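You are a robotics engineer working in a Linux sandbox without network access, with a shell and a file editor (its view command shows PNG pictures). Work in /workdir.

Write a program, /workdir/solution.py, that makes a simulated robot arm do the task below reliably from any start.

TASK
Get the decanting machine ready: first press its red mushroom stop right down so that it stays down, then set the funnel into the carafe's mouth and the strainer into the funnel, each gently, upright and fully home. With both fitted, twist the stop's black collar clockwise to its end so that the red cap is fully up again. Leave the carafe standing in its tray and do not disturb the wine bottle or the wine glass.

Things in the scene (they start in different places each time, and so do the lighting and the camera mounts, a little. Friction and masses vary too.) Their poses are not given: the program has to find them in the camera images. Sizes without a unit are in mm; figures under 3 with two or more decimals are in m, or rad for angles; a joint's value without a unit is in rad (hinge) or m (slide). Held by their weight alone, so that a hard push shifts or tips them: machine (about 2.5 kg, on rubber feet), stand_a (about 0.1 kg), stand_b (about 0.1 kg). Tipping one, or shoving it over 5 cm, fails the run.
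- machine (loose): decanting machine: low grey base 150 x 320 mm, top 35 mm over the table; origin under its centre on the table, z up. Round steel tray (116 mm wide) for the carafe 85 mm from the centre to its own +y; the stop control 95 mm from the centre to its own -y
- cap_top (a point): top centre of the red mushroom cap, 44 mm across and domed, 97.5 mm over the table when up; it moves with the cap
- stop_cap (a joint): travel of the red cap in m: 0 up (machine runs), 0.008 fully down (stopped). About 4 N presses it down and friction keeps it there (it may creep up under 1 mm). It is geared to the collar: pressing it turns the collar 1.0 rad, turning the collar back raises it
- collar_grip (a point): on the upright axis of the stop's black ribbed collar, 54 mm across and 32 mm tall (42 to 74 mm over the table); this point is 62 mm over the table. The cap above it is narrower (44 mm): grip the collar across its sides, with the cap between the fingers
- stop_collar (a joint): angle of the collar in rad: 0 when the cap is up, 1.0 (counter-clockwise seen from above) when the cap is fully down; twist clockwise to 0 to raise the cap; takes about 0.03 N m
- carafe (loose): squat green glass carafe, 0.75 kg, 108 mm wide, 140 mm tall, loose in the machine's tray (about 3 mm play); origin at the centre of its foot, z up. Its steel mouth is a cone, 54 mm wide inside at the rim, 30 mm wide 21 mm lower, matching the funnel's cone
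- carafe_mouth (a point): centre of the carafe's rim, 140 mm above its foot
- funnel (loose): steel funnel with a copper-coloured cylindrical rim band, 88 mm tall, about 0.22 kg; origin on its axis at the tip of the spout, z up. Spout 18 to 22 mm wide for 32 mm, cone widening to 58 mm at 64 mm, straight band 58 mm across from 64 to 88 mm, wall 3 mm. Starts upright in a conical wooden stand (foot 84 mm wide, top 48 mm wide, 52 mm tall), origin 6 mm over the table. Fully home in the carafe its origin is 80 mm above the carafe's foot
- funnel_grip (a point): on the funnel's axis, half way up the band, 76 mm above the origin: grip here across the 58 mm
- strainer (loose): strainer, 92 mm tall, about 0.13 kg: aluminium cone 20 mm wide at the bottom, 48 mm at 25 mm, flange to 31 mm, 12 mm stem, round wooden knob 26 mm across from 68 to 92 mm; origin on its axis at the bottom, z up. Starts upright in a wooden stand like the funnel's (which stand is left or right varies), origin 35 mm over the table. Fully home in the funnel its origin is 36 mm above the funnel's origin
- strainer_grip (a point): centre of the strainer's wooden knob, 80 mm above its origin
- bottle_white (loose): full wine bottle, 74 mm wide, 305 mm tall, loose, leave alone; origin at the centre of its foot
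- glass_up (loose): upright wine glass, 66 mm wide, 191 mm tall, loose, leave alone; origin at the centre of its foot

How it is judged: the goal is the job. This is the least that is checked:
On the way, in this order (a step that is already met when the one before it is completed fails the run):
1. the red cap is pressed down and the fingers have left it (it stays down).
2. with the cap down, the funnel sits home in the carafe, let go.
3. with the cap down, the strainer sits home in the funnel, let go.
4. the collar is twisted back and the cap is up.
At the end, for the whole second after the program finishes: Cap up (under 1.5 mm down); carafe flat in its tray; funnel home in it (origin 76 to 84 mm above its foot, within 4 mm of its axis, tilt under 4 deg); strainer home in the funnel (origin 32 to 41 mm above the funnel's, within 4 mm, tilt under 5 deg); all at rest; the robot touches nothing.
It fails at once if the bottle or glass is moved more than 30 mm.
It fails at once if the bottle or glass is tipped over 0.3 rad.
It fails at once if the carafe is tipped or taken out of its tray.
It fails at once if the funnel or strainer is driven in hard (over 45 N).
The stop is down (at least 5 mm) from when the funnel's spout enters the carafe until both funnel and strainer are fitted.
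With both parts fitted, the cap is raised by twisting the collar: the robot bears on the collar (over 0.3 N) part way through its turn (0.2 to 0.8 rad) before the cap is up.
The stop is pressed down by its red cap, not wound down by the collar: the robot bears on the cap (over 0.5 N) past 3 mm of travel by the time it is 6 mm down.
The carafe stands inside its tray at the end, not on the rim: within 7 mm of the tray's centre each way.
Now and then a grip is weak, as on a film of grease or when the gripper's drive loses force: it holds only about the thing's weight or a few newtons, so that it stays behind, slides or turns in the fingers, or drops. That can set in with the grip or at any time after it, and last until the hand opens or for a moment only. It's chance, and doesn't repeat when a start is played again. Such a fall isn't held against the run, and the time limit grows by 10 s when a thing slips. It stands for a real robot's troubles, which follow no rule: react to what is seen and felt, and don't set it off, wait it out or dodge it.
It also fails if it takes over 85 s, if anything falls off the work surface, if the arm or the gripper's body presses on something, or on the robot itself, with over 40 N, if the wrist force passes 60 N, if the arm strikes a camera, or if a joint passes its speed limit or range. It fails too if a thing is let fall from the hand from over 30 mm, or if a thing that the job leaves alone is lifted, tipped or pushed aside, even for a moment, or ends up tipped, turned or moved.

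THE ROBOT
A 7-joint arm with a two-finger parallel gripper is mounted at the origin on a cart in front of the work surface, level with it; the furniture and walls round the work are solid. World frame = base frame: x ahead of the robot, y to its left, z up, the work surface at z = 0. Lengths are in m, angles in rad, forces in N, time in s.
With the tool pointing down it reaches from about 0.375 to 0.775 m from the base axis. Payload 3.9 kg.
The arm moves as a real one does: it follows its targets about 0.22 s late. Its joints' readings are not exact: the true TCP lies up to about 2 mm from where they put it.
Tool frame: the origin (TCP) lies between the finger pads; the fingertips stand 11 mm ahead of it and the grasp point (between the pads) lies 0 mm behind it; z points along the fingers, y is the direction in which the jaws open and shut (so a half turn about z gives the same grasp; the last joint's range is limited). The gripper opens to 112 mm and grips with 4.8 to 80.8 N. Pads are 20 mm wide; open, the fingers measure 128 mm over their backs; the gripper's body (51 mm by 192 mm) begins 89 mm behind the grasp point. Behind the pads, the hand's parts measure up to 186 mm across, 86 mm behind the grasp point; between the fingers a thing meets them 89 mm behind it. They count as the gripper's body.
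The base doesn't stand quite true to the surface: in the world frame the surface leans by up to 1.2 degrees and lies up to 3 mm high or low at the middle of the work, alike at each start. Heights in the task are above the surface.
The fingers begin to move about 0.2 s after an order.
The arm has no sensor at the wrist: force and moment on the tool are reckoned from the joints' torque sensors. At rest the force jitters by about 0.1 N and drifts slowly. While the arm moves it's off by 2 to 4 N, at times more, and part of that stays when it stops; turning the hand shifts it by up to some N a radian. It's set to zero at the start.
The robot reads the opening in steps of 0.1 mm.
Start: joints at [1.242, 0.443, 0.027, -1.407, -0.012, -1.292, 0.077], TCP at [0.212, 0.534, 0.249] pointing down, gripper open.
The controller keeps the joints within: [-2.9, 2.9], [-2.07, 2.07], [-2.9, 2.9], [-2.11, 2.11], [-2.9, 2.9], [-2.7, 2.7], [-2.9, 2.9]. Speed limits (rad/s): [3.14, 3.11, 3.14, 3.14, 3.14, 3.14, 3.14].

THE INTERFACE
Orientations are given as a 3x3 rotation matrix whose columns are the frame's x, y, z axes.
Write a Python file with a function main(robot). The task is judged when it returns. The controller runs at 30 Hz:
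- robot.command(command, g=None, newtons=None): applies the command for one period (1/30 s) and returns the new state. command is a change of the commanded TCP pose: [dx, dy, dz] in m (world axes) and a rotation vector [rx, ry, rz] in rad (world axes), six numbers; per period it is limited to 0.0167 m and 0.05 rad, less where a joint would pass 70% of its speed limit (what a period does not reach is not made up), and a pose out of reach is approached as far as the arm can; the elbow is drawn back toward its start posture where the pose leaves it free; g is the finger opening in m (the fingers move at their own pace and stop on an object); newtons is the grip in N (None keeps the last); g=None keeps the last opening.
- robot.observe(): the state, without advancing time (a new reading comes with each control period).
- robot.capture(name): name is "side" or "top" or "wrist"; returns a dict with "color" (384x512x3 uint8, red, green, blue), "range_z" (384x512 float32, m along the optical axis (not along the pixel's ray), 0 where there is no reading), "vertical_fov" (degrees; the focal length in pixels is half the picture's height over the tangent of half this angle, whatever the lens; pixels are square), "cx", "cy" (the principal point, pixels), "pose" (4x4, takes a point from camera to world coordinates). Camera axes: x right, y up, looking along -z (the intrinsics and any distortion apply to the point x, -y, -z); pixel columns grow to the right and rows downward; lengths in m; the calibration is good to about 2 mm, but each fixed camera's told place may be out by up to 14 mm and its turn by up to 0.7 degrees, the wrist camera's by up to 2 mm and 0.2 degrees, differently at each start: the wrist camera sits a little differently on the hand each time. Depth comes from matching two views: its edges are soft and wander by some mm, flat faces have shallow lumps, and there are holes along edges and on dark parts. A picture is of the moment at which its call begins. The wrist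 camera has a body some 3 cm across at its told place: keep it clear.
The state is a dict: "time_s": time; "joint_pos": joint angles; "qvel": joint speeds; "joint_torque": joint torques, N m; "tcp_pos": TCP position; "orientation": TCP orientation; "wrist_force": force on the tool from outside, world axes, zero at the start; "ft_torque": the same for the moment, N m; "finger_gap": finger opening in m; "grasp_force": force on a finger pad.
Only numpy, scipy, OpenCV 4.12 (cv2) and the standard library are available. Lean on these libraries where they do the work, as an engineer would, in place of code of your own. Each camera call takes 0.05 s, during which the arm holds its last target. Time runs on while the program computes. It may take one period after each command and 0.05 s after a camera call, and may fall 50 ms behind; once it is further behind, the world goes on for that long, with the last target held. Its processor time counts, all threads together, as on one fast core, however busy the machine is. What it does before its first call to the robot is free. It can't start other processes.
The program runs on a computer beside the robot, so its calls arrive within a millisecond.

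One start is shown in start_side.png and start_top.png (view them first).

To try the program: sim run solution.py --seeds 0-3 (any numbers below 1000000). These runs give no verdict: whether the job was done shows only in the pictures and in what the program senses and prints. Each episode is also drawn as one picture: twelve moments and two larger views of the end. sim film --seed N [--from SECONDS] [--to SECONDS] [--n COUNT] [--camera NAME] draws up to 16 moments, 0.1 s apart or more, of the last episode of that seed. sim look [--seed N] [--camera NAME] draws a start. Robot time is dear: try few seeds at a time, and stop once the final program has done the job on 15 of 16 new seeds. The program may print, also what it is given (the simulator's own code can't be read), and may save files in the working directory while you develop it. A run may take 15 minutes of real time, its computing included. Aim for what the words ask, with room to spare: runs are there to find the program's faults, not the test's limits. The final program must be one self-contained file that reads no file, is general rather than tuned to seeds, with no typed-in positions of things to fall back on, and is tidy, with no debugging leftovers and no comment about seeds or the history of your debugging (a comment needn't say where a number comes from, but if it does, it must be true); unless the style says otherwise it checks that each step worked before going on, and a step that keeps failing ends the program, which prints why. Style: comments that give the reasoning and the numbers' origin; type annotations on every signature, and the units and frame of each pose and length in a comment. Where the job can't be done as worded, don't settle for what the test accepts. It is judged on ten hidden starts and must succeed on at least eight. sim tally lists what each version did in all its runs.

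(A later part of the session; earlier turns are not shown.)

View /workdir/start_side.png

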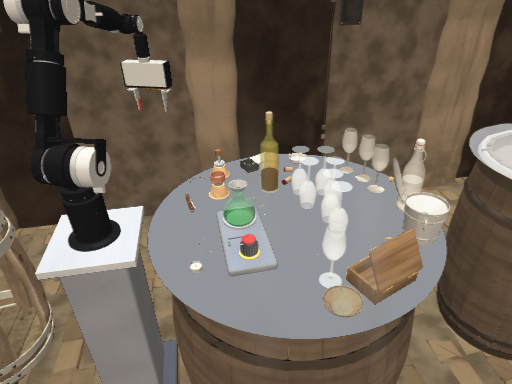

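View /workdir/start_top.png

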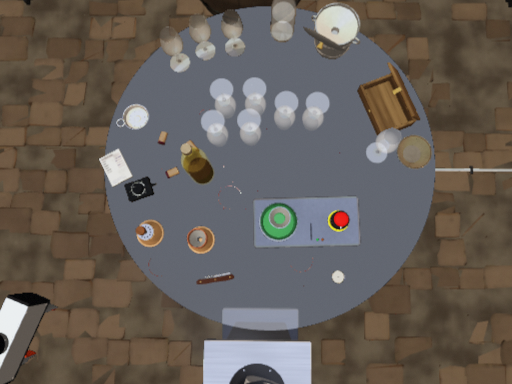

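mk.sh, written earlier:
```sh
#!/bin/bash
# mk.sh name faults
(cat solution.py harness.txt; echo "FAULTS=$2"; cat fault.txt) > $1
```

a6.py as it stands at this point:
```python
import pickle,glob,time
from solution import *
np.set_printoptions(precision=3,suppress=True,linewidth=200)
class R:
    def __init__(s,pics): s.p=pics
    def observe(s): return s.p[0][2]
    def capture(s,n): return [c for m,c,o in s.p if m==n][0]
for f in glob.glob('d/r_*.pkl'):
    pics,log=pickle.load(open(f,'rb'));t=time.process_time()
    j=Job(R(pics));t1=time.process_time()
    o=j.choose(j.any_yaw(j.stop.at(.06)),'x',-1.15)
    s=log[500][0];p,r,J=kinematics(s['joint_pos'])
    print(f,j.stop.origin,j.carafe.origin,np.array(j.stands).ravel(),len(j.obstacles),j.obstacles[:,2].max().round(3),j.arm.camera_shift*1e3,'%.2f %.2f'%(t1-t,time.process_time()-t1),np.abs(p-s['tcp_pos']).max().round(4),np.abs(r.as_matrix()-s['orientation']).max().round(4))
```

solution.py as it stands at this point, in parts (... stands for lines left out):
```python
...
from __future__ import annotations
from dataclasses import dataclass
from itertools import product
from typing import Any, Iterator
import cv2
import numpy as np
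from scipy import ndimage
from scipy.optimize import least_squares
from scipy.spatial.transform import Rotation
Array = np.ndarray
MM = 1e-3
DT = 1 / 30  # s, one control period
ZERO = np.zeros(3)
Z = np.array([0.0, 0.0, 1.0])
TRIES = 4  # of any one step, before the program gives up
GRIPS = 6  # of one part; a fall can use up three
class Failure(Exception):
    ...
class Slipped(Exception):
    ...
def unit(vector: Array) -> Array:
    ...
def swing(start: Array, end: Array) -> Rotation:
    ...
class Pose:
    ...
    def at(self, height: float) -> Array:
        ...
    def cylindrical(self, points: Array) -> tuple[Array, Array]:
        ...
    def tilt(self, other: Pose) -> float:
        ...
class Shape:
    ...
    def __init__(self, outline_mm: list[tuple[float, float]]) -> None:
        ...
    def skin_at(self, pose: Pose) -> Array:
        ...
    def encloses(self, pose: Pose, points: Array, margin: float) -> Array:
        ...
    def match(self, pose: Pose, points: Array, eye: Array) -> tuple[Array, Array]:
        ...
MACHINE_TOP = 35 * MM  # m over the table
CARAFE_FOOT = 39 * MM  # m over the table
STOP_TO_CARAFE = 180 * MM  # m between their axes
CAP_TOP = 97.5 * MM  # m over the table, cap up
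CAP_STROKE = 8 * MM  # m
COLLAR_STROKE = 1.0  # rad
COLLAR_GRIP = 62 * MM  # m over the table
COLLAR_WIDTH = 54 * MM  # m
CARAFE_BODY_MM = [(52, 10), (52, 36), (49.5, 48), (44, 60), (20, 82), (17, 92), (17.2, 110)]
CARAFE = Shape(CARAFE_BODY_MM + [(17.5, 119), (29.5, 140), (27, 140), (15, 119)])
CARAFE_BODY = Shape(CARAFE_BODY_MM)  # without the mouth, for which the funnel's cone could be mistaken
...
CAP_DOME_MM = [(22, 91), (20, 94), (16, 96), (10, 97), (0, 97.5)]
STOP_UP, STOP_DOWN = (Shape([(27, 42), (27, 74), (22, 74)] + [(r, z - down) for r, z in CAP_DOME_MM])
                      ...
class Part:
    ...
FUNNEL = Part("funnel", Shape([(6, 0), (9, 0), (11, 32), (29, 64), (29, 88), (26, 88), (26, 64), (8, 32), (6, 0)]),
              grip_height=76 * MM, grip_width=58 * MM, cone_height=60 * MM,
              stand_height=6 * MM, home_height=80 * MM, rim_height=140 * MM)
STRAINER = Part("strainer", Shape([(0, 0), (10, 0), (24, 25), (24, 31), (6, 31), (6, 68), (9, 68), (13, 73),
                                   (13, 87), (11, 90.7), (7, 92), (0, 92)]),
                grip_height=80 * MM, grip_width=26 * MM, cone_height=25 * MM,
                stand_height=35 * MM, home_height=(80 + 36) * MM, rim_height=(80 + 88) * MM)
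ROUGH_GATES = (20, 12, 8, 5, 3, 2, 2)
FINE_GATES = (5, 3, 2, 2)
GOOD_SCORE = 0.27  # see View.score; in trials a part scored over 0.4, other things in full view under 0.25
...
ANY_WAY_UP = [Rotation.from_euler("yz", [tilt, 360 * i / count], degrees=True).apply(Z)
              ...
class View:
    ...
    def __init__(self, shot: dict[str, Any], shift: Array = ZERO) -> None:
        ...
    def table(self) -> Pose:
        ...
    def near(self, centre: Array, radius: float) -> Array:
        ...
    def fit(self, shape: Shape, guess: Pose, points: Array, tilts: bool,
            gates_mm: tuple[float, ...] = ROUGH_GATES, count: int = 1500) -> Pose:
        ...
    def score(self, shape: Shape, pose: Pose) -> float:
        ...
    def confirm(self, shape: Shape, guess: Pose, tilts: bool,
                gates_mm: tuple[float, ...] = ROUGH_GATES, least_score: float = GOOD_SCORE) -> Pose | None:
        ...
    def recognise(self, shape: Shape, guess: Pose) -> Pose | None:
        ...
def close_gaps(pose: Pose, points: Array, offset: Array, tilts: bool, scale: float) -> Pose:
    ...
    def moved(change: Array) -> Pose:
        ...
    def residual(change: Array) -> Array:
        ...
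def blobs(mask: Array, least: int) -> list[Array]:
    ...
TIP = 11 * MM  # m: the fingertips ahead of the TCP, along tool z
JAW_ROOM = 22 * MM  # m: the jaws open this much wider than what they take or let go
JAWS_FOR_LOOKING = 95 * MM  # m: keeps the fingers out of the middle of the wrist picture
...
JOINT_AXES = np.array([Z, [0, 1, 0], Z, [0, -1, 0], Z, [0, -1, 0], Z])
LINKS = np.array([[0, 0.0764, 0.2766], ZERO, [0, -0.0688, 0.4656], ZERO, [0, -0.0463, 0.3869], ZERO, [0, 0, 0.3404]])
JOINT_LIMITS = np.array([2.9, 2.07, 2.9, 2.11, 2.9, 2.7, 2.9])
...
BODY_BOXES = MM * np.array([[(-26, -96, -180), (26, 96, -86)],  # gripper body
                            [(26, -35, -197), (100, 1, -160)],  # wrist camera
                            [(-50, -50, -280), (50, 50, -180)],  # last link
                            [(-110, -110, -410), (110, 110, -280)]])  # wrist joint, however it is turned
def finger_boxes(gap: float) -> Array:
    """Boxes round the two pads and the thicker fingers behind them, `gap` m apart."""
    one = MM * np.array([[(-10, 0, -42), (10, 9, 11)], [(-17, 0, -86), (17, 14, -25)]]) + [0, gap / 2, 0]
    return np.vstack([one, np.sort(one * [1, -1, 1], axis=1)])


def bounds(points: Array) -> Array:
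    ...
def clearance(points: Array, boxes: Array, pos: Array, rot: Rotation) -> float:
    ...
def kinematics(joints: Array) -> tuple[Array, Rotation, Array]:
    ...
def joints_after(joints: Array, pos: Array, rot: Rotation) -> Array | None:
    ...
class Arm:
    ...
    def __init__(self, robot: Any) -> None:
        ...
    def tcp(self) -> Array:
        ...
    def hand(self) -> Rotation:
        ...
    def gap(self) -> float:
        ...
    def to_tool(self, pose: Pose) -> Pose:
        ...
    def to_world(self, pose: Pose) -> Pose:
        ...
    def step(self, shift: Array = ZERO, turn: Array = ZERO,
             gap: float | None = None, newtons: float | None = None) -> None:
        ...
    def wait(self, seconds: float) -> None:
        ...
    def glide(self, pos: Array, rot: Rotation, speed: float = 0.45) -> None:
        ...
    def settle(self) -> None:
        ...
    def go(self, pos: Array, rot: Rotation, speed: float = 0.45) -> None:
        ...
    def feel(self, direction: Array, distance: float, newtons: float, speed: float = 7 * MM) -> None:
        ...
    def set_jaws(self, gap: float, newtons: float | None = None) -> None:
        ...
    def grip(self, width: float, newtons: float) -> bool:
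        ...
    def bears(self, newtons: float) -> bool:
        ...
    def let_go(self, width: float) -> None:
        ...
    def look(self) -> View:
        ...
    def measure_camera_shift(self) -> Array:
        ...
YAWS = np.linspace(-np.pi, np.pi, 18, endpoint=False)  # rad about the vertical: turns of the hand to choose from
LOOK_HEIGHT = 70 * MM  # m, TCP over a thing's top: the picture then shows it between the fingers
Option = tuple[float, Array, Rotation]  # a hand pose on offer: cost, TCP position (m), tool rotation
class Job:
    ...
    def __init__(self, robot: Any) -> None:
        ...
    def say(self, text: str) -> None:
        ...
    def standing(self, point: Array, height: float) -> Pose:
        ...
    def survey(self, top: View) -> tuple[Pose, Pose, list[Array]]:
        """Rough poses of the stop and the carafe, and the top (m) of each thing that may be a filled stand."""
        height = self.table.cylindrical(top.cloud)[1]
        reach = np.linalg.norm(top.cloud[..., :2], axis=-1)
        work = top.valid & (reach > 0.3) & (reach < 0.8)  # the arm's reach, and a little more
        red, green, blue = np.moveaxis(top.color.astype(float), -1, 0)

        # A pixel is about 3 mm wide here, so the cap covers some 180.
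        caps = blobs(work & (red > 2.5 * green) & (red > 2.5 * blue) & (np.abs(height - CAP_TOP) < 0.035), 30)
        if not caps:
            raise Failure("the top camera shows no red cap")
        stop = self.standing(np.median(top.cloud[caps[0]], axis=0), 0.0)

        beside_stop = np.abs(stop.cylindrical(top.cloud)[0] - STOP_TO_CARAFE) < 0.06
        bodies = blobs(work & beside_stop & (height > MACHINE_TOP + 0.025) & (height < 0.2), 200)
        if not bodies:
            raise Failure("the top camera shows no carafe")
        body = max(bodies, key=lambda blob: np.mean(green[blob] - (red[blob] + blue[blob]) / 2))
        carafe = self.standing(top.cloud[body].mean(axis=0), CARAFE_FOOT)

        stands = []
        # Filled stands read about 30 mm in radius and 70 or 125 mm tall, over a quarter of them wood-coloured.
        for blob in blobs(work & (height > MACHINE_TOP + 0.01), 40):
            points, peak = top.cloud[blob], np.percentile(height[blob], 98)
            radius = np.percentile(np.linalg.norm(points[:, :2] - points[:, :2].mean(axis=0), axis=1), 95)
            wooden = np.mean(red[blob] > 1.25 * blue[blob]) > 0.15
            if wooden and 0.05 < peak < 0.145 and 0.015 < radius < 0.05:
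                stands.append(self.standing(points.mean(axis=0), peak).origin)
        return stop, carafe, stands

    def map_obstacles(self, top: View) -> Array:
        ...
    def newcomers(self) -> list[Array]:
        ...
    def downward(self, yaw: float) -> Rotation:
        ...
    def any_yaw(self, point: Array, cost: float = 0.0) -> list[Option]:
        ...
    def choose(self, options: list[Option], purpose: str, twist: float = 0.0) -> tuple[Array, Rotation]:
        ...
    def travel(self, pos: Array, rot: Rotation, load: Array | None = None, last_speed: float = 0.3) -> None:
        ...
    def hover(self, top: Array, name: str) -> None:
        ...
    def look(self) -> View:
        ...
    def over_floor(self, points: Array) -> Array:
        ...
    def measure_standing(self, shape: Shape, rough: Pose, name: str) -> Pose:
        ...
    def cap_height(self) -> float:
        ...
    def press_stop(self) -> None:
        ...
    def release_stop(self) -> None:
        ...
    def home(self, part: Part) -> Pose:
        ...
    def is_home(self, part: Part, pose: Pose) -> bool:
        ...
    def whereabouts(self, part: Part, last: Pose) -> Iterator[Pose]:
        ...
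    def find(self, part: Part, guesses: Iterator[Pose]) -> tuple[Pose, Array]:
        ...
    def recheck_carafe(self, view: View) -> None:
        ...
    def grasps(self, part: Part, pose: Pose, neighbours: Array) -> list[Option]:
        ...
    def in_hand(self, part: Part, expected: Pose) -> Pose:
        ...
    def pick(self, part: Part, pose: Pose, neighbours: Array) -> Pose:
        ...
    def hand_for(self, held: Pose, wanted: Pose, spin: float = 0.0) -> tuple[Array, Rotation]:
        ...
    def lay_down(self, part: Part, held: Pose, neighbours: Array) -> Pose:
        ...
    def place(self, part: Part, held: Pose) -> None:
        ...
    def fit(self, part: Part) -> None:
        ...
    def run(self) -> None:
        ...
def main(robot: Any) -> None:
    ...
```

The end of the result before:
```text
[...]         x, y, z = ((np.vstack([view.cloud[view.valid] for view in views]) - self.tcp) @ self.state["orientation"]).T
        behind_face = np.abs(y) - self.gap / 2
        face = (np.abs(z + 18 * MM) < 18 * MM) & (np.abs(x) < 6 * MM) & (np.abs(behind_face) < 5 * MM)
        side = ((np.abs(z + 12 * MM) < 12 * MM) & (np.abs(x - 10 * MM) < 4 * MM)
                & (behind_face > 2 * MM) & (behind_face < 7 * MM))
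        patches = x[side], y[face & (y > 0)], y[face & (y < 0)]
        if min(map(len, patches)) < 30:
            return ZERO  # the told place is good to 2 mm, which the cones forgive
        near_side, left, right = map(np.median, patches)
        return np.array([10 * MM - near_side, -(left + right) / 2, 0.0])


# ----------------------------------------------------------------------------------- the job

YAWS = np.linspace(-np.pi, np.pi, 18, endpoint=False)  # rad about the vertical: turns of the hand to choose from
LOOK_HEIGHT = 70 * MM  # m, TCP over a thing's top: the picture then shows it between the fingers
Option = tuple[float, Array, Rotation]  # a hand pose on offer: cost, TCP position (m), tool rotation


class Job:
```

```bash
cd /workdir; python3 - <<'E'
s=open('/workdir/solution.py').read()
def rep(a,b):
    global s
    assert s.count(a)==1,a
    s=s.replace(a,b)
rep('''        beside_stop = np.abs(stop.cylindrical(top.cloud)[0] - STOP_TO_CARAFE) < 0.06
''','''        from_stop = stop.cylindrical(top.cloud)[0]
        beside_stop = np.abs(from_stop - STOP_TO_CARAFE) < 0.06
''')
rep("blobs(work & (height > MACHINE_TOP + 0.01), 40)","blobs(work & (from_stop > 0.06) & (height > MACHINE_TOP + 0.01), 40)")
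rep('''thicker fingers behind them, `gap` m apart."""''','''thicker fingers behind them, `gap` m apart (sizes from depth pictures)."""''')
open('/workdir/solution.py','w').write(s)
E
sed -i 's/np.array(j.stands).ravel()/len(j.stands)/; s/s=log\[500\]/s=log[100]/' a6.py; OMP_NUM_THREADS=1 python3 a6.py | cut -c1-70; awk 'length>120' solution.py; sim run solution.py --seeds 100-103
```

```text
d/r_380443.pkl [ 0.521 -0.207  0.003] [ 0.555 -0.032  0.044] 2 6215 0.
d/r_369051.pkl [ 0.509 -0.212 -0.021] [ 0.539 -0.035  0.02 ] 2 4813 0.
d/r_396930.pkl [ 0.558 -0.203  0.006] [ 0.572 -0.027  0.048] 2 6694 0.
d/r_373272.pkl [ 0.5   -0.194 -0.004] [ 0.527 -0.015  0.038] 2 6170 0.
d/r_385573.pkl [ 0.54  -0.251 -0.009] [ 0.568 -0.068  0.033] 2 5716 0.
d/r_370862.pkl [ 0.566 -0.233  0.   ] [ 0.528 -0.052  0.04 ] 2 5756 0.
d/r_368843.pkl [ 0.468 -0.237 -0.003] [ 0.506 -0.061  0.037] 2 5711 0.
d/r_372906.pkl [ 0.576 -0.247 -0.   ] [ 0.547 -0.067  0.04 ] 2 6140 0.
d/r_390229.pkl [ 0.526 -0.21   0.   ] [ 0.544 -0.031  0.041] 2 6108 0.
d/r_401664.pkl [ 0.52  -0.253 -0.001] [ 0.561 -0.076  0.039] 2 5847 0.
d/r_371006.pkl [ 0.536 -0.217 -0.01 ] [ 0.549 -0.038  0.03 ] 2 5407 0.
d/r_371072.pkl [ 0.533 -0.212  0.006] [ 0.505 -0.033  0.046] 2 6558 0.
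d/r_384889.pkl [ 0.507 -0.247  0.006] [ 0.539 -0.071  0.047] 2 7120 0.
d/r_388346.pkl [ 0.53  -0.254 -0.008] [ 0.538 -0.071  0.032] 2 5613 0.
d/r_391522.pkl [ 0.542 -0.187 -0.011] [ 0.496 -0.006  0.032] 2 5434 0.
d/r_399194.pkl [ 0.508 -0.269  0.002] [ 0.5   -0.087  0.041] 2 6286 0.
d/r_395032.pkl [ 0.525 -0.229 -0.013] [ 0.558 -0.052  0.027] 2 5030 0.
d/r_375365.pkl [ 0.526 -0.254 -0.003] [ 0.532 -0.074  0.036] 2 6125 0.
d/r_362698.pkl [ 0.517 -0.257 -0.005] [ 0.525 -0.075  0.034] 2 5769 0.
seed 100: ran (47.25 s)
  peaks (forces smoothed over 0.04 s; joint_speed as a share of its limit): {'wrist_N': 16.41, 'joint_speed': 0.36}
  printed:
      9.9 s  cap pressed: it is 8.2 mm down
     25.2 s  funnel sits 0.5 mm off the axis, -0.3 mm from home height, tilted 0.7 deg
     37.0 s  strainer sits 0.6 mm off the axis, +0.2 mm from home height, tilted 0.7 deg
     45.9 s  collar twisted: the cap is 0.1 mm down
     45.9 s  the machine is ready
seed 101: ran (47.98 s, 0.06 s of it while the program computed)
  peaks (forces smoothed over 0.04 s; joint_speed as a share of its limit): {'wrist_N': 15.36, 'joint_speed': 0.34}
  printed:
      9.7 s  cap pressed: it is 7.9 mm down
     24.7 s  funnel sits 0.3 mm off the axis, -0.1 mm from home height, tilted 0.9 deg
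     37.6 s  strainer sits 0.6 mm off the axis, +0.7 mm from home height, tilted 0.4 deg
     46.6 s  collar twisted: the cap is -0.0 mm down
     46.6 s  the machine is ready
seed 102: ran (55.8 s)
  peaks (forces smoothed over 0.04 s; joint_speed as a share of its limit): {'wrist_N': 16.93, 'joint_speed': 0.36}
  printed:
      9.5 s  cap pressed: it is 7.9 mm down
     18.4 s  bad grip on the funnel: it slid 3 mm on lifting, gripped with 20 N
     32.0 s  funnel sits 0.4 mm off the axis, -0.9 mm from home height, tilted 1.2 deg
     45.3 s  strainer sits 0.3 mm off the axis, +0.1 mm from home height, tilted 0.3 deg
     54.5 s  collar twisted: the cap is 0.0 mm down
     54.5 s  the machine is ready
seed 103: ran (49.78 s)
  peaks (forces smoothed over 0.04 s; joint_speed as a share of its limit): {'wrist_N': 16.71, 'joint_speed': 0.36}
  printed:
      9.6 s  cap pressed: it is 8.0 mm down
     25.3 s  funnel sits 0.3 mm off the axis, -0.0 mm from home height, tilted 0.7 deg
     39.4 s  strainer sits 0.8 mm off the axis, +1.2 mm from home height, tilted 0.9 deg
     48.4 s  collar twisted: the cap is -0.1 mm down
     48.4 s  the machine is ready
seed 100 drawn, picture: /workdir/pics/film_34_100.png
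seed 101 drawn, picture: /workdir/pics/film_34_101.png
seed 102 drawn, picture: /workdir/pics/film_34_102.png
seed 103 drawn, picture: /workdir/pics/film_34_103.png
4 run
```

```bash
cd /workdir; sim run solution.py --seeds 104-109 | grep -v "printed\|drawn"
```

View /workdir/pics/film_34_102.png

```text
seed 104: ran (48.45 s)
  peaks (forces smoothed over 0.04 s; joint_speed as a share of its limit): {'wrist_N': 16.8, 'joint_speed': 0.35}
      9.8 s  cap pressed: it is 7.9 mm down
     26.1 s  funnel sits 0.3 mm off the axis, -0.3 mm from home height, tilted 1.0 deg
     38.1 s  strainer sits 0.4 mm off the axis, +0.4 mm from home height, tilted 0.4 deg
     47.1 s  collar twisted: the cap is -0.2 mm down
     47.1 s  the machine is ready
seed 105: ran (47.85 s)
  peaks (forces smoothed over 0.04 s; joint_speed as a share of its limit): {'wrist_N': 14.57, 'joint_speed': 0.34}
      9.7 s  cap pressed: it is 8.3 mm down
     24.5 s  funnel sits 0.8 mm off the axis, +0.5 mm from home height, tilted 0.5 deg
     37.4 s  strainer sits 0.3 mm off the axis, +0.3 mm from home height, tilted 0.2 deg
     46.5 s  collar twisted: the cap is 0.3 mm down
     46.5 s  the machine is ready
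seed 106: ran (47.15 s)
  peaks (forces smoothed over 0.04 s; joint_speed as a share of its limit): {'wrist_N': 15.17, 'joint_speed': 0.35}
      9.8 s  cap pressed: it is 8.0 mm down
     25.0 s  funnel sits 0.4 mm off the axis, -0.5 mm from home height, tilted 0.7 deg
     36.8 s  strainer sits 0.9 mm off the axis, -0.0 mm from home height, tilted 1.0 deg
     45.8 s  collar twisted: the cap is 0.1 mm down
     45.8 s  the machine is ready
seed 107: ran (53.35 s, 0.05 s of it while the program computed)
  peaks (forces smoothed over 0.04 s; joint_speed as a share of its limit): {'wrist_N': 16.06, 'joint_speed': 0.35}
      9.4 s  cap pressed: it is 8.1 mm down
     17.7 s  bad grip on the funnel: it slid 3 mm on lifting, gripped with 20 N
     30.6 s  funnel sits 0.7 mm off the axis, -0.2 mm from home height, tilted 0.1 deg
     42.9 s  strainer sits 0.4 mm off the axis, +0.9 mm from home height, tilted 0.8 deg
     52.0 s  collar twisted: the cap is 0.1 mm down
     52.0 s  the machine is ready
seed 108: ran (48.85 s)
  peaks (forces smoothed over 0.04 s; joint_speed as a share of its limit): {'wrist_N': 15.86, 'joint_speed': 0.34}
      9.6 s  cap pressed: it is 8.1 mm down
     25.1 s  funnel sits 0.4 mm off the axis, -0.2 mm from home height, tilted 0.6 deg
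     38.5 s  strainer sits 0.9 mm off the axis, +0.0 mm from home height, tilted 0.8 deg
     47.5 s  collar twisted: the cap is 0.0 mm down
     47.5 s  the machine is ready
seed 109: ran (48.15 s)
  peaks (forces smoothed over 0.04 s; joint_speed as a share of its limit): {'wrist_N': 13.67, 'joint_speed': 0.35}
      9.7 s  cap pressed: it is 8.0 mm down
     24.9 s  funnel sits 0.3 mm off the axis, -0.3 mm from home height, tilted 1.5 deg
     37.8 s  strainer sits 0.6 mm off the axis, +0.5 mm from home height, tilted 0.6 deg
     46.8 s  collar twisted: the cap is 0.0 mm down
     46.8 s  the machine is ready
6 run
```

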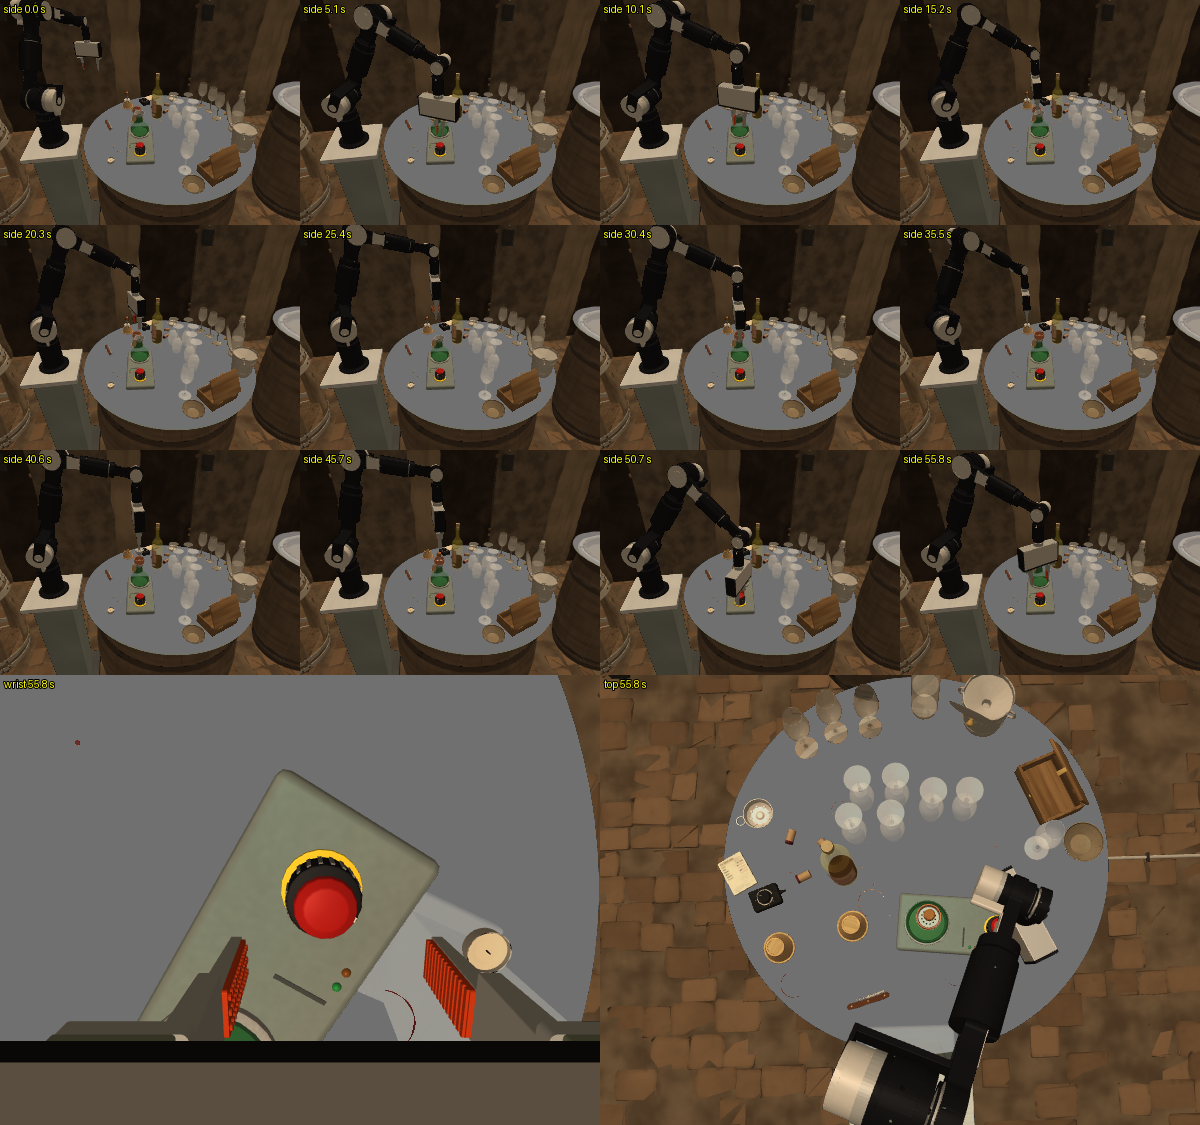

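```bash
cd /workdir; ./mk.sh f1.py '[]'; sim run f1.py --seeds 102 | head -16
```

```text
seed 102: ran (47.75 s)
  peaks (forces smoothed over 0.04 s; joint_speed as a share of its limit): {'wrist_N': 16.85, 'joint_speed': 0.36}
  printed:
      9.5 s  cap pressed: it is 7.8 mm down
       guess [0.5174 0.1399 0.0471] 11.2
       found funnel [0.5207 0.1397 0.0028] [-0.0063 -0.0032  1.    ] 13.4
       in hand [ 0.0001  0.0002 -0.0003] [ 0.0009 -0.0033 -1.    ] 16.1
       in hand [ 0.0001  0.0004 -0.0003] [ 0.0013  0.0045 -1.    ] 17.1
       in hand [ 0.0002  0.0004 -0.0003] [-0.0009  0.0033 -1.    ] 19.6
       guess [ 0.5188 -0.0575  0.16  ] 23.6
       found funnel [ 0.5189 -0.0571  0.1154] [-0.0076 -0.0102  0.9999] 24.3
     24.3 s  funnel sits 0.5 mm off the axis, -0.5 mm from home height, tilted 0.6 deg
       guess [0.4653 0.3257 0.0791] 24.3
       found strainer [0.4689 0.3335 0.0329] [-0.0058  0.0047  1.    ] 27.1
       in hand [0.0003 0.0003 0.0002] [ 0.0052  0.0021 -1.    ] 28.7
       in hand [0.0007 0.0003 0.0002] [ 0.012   0.0093 -0.9999] 29.7
```

```bash
cd /workdir; sim run solution.py --seeds 110-115 | grep -v "printed\|drawn"; sim tally | tail -30; python3 -c "
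import cv2,numpy as np,glob
im=[]
for s in range(100,116):
    f=sorted(glob.glob(f'pics/film_*_{s}.png'),key=lambda x:int(x.split('_')[1]))[0]
    i=cv2.imread(f)[760:1040,720:1120].copy();cv2.putText(i,str(s),(5,20),0,.6,(255,255,255));im.append(i)
cv2.imwrite('m.png',np.vstack([np.hstack(im[k:k+4]) for k in range(0,16,4)]))"
```

View /workdir/m.png

```text
seed 110: ran (47.45 s)
  peaks (forces smoothed over 0.04 s; joint_speed as a share of its limit): {'wrist_N': 14.19, 'joint_speed': 0.35}
      9.9 s  cap pressed: it is 8.1 mm down
     25.0 s  funnel sits 0.2 mm off the axis, +0.5 mm from home height, tilted 0.1 deg
     37.1 s  strainer sits 0.3 mm off the axis, +1.1 mm from home height, tilted 0.2 deg
     46.1 s  collar twisted: the cap is 0.1 mm down
     46.1 s  the machine is ready
seed 111: ran (48.47 s, 0.05 s of it while the program computed)
  peaks (forces smoothed over 0.04 s; joint_speed as a share of its limit): {'wrist_N': 18.16, 'joint_speed': 0.37}
      9.8 s  cap pressed: it is 8.2 mm down
     25.8 s  funnel sits 0.2 mm off the axis, -1.0 mm from home height, tilted 0.5 deg
     38.0 s  strainer sits 0.2 mm off the axis, -0.0 mm from home height, tilted 0.5 deg
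     47.1 s  collar twisted: the cap is 0.2 mm down
     47.1 s  the machine is ready
seed 112: ran (47.08 s)
  peaks (forces smoothed over 0.04 s; joint_speed as a share of its limit): {'wrist_N': 15.27, 'joint_speed': 0.37}
      9.7 s  cap pressed: it is 8.0 mm down
     23.5 s  funnel sits 0.7 mm off the axis, -0.1 mm from home height, tilted 1.1 deg
     36.6 s  strainer sits 0.5 mm off the axis, +0.8 mm from home height, tilted 1.1 deg
     45.7 s  collar twisted: the cap is -0.0 mm down
     45.7 s  the machine is ready
seed 113: ran (48.25 s)
  peaks (forces smoothed over 0.04 s; joint_speed as a share of its limit): {'wrist_N': 15.82, 'joint_speed': 0.36}
      9.7 s  cap pressed: it is 8.1 mm down
     24.1 s  funnel sits 1.0 mm off the axis, -0.6 mm from home height, tilted 0.9 deg
     37.9 s  strainer sits 1.0 mm off the axis, +0.6 mm from home height, tilted 0.6 deg
     46.9 s  collar twisted: the cap is 0.0 mm down
     46.9 s  the machine is ready
seed 114: ran (48.68 s)
  peaks (forces smoothed over 0.04 s; joint_speed as a share of its limit): {'wrist_N': 17.72, 'joint_speed': 0.36}
      9.8 s  cap pressed: it is 8.2 mm down
     24.8 s  funnel sits 0.3 mm off the axis, +0.0 mm from home height, tilted 0.5 deg
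     38.2 s  strainer sits 0.9 mm off the axis, +0.6 mm from home height, tilted 0.5 deg
     47.3 s  collar twisted: the cap is 0.1 mm down
     47.3 s  the machine is ready
seed 115: ran (46.82 s)
  peaks (forces smoothed over 0.04 s; joint_speed as a share of its limit): {'wrist_N': 20.29, 'joint_speed': 0.34}
      9.1 s  cap pressed: it is 8.1 mm down
     24.3 s  funnel sits 0.3 mm off the axis, -0.4 mm from home height, tilted 1.3 deg
     36.4 s  strainer sits 0.5 mm off the axis, +0.4 mm from home height, tilted 1.1 deg
     45.5 s  collar twisted: the cap is 0.0 mm down
     45.5 s  the machine is ready
6 run
versions 1-9: 20 runs
version 10, f3.py: 1 runs, on seeds 15; peak wrist force 16 N, highest fall 27 mm, largest shift of a thing to be left alone 1 mm
version 11, f4.py: 1 runs, on seeds 16; peak wrist force 17 N, highest fall 123 mm, largest shift of a thing to be left alone 3 mm
version 12, f2.py: 1 runs, on seeds 14; peak wrist force 14 N, highest fall 0 mm, largest shift of a thing to be left alone 0 mm
version 13, f1.py: 1 runs, on seeds 17; peak wrist force 13 N, highest fall 0 mm, largest shift of a thing to be left alone 0 mm
version 14, f2.py: 1 runs, on seeds 14; peak wrist force 14 N, highest fall 0 mm, largest shift of a thing to be left alone 0 mm
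version 15, f1.py: 1 runs, on seeds 17; peak wrist force 14 N, highest fall 132 mm, largest shift of a thing to be left alone 1 mm
version 16, f2.py: 1 runs, on seeds 14; peak wrist force 14 N, highest fall 114 mm, largest shift of a thing to be left alone 0 mm
version 17, f3.py: 1 runs, on seeds 18; peak wrist force 15 N, highest fall 127 mm, largest shift of a thing to be left alone 0 mm
version 18, f2.py: 1 runs, on seeds 14; peak wrist force 23 N, highest fall 114 mm, largest shift of a thing to be left alone 0 mm
version 19, f2.py: 1 runs, on seeds 14; peak wrist force 14 N, highest fall 114 mm, largest shift of a thing to be left alone 2 mm
version 20, solution.py as it stands: 16 runs, on seeds 100-115; peak wrist force 20 N, highest fall 0 mm, largest shift of a thing to be left alone 3 mm
version 21, f1.py: 1 runs, on seeds 102; peak wrist force 17 N, highest fall 0 mm, largest shift of a thing to be left alone 0 mm
```

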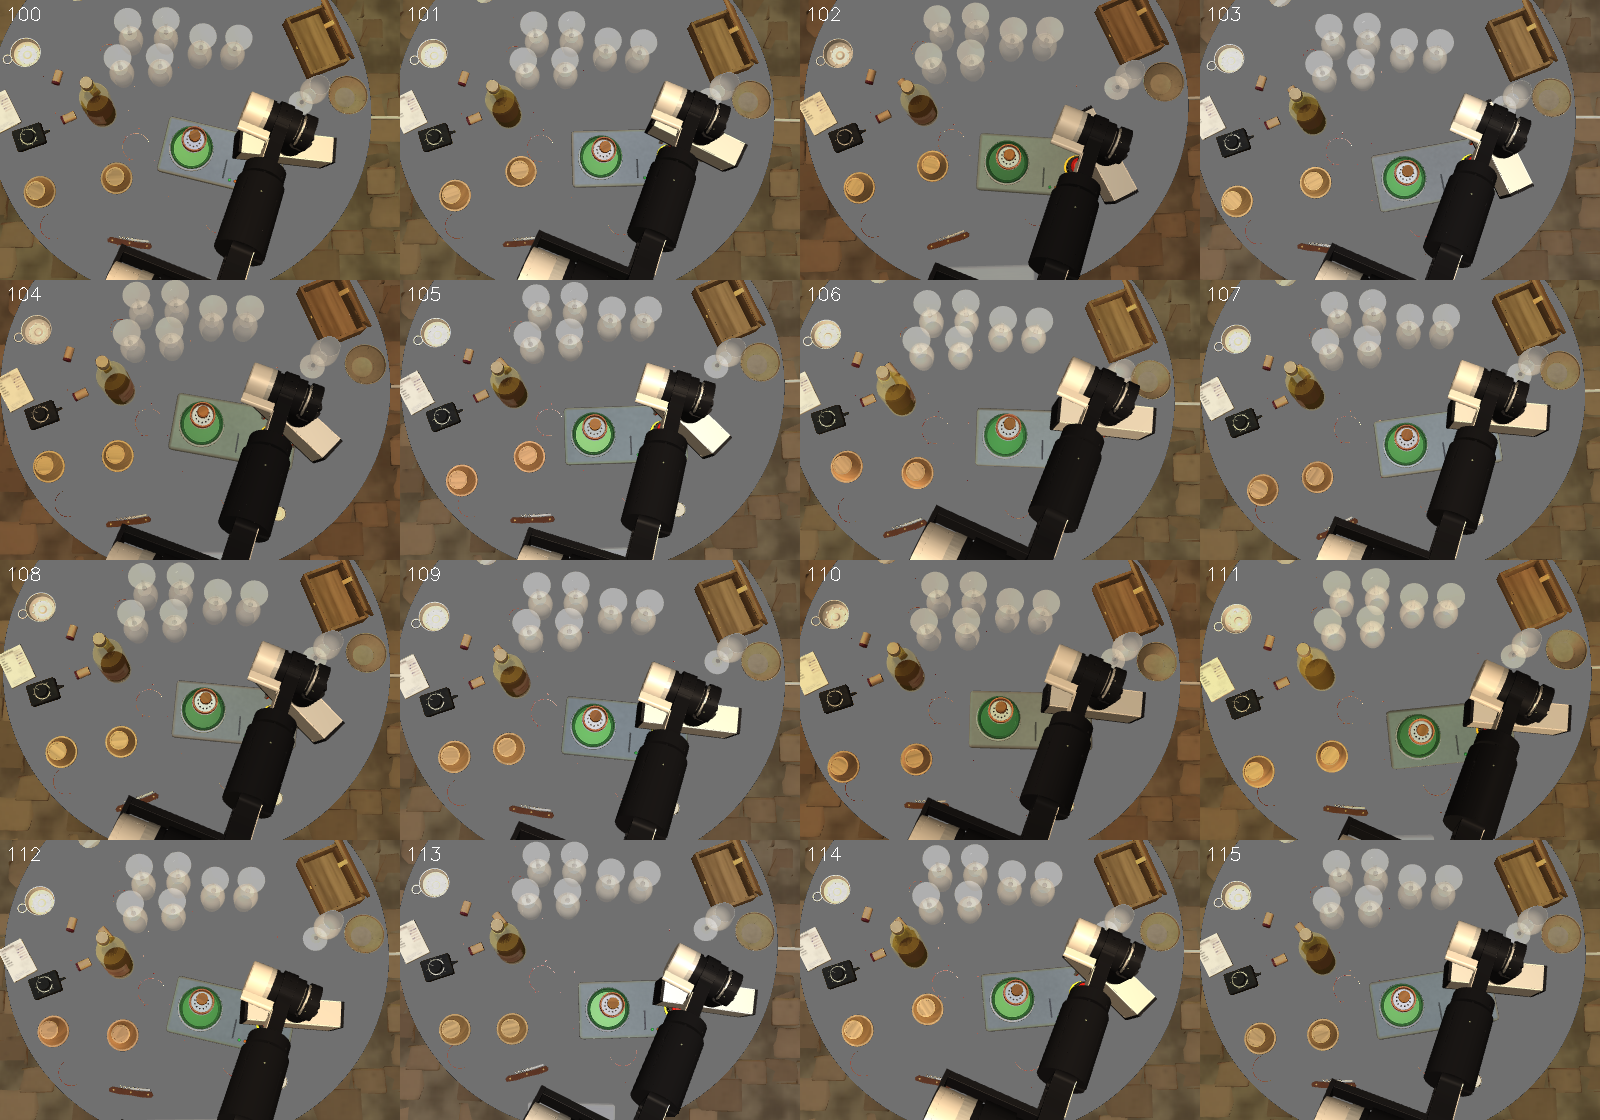

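```bash
cd /workdir; for s in 100 101 103 104 105 106 107 108 109 110 111 112 113 114 115; do sim film --seed $s --from 0 --to 60 --n 2 --camera top; done | awk '{print $2}' > fl.txt; python3 -c "
import cv2,numpy as np
fs=open('fl.txt').read().split();o=[]
for f in fs:
    i=cv2.imread(f);h,w=i.shape[:2]
    if not o: print(i.shape)
    a,b=i[:,:w//2],i[:,w//2:2*(w//2)]
    d=np.clip(cv2.absdiff(a,b).astype(int)*4+a*0.25,0,255).astype(np.uint8);H,W=d.shape[:2]
    d=cv2.resize(d[int(.27*H):int(.75*H),int(.2*W):int(.85*W)],(480,266));cv2.putText(d,f[-7:-4],(5,20),0,.6,(255,255,255));o.append(d)
o.append(o[0]*0)
cv2.imwrite('m.png',np.vstack([np.hstack(o[k:k+4]) for k in range(0,16,4)]))"
```

View /workdir/m.png

```text
(450, 1200, 3)
```

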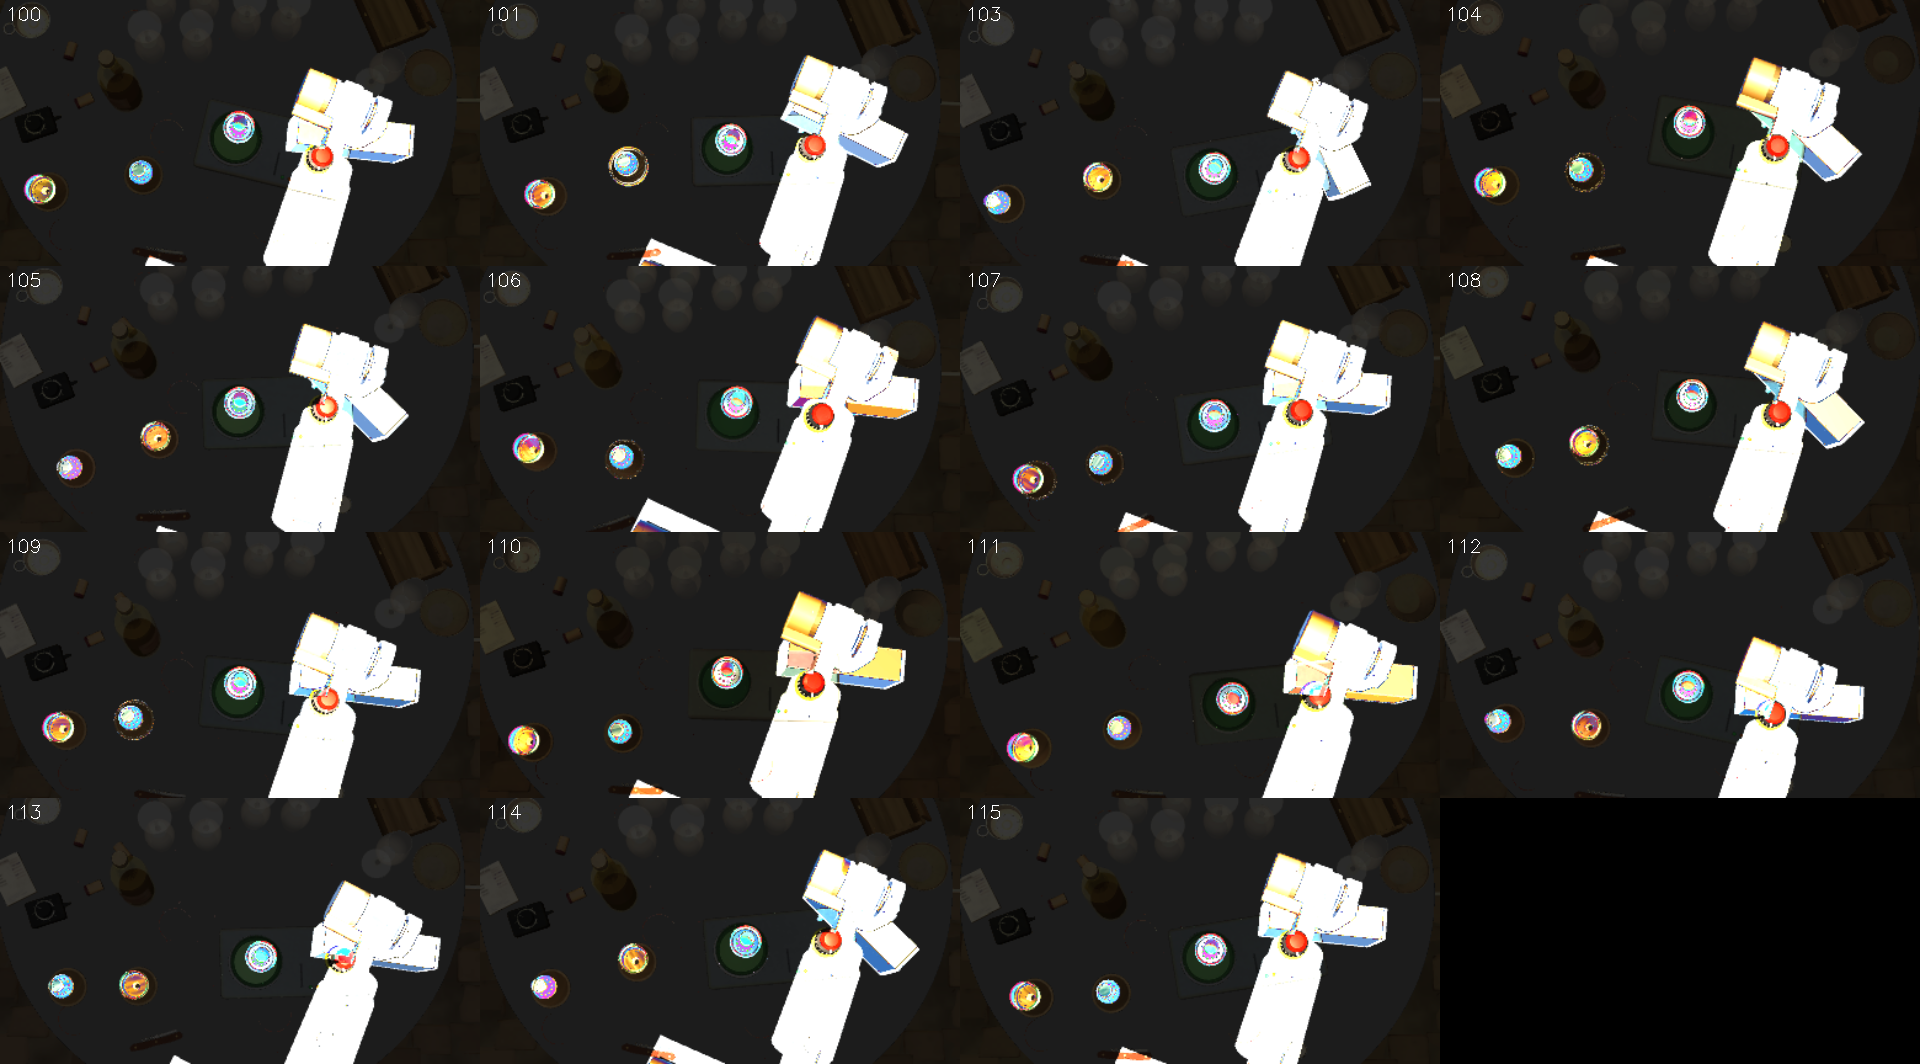

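```bash
cd /workdir; rm -rf d __pycache__ a[0-9]*.py f[0-9].py probe*.py dev.py u.py tl.py vision_part.py task_part.py harness.txt fault.txt mk.sh fl.txt m.png m2.png; ls; sim tally | grep "as it stands"
```

```text
pics
solution.py
start_side.png
start_top.png
version 20, solution.py as it stands: 16 runs, on seeds 100-115; peak wrist force 20 N, highest fall 0 mm, largest shift of a thing to be left alone 3 mm
```

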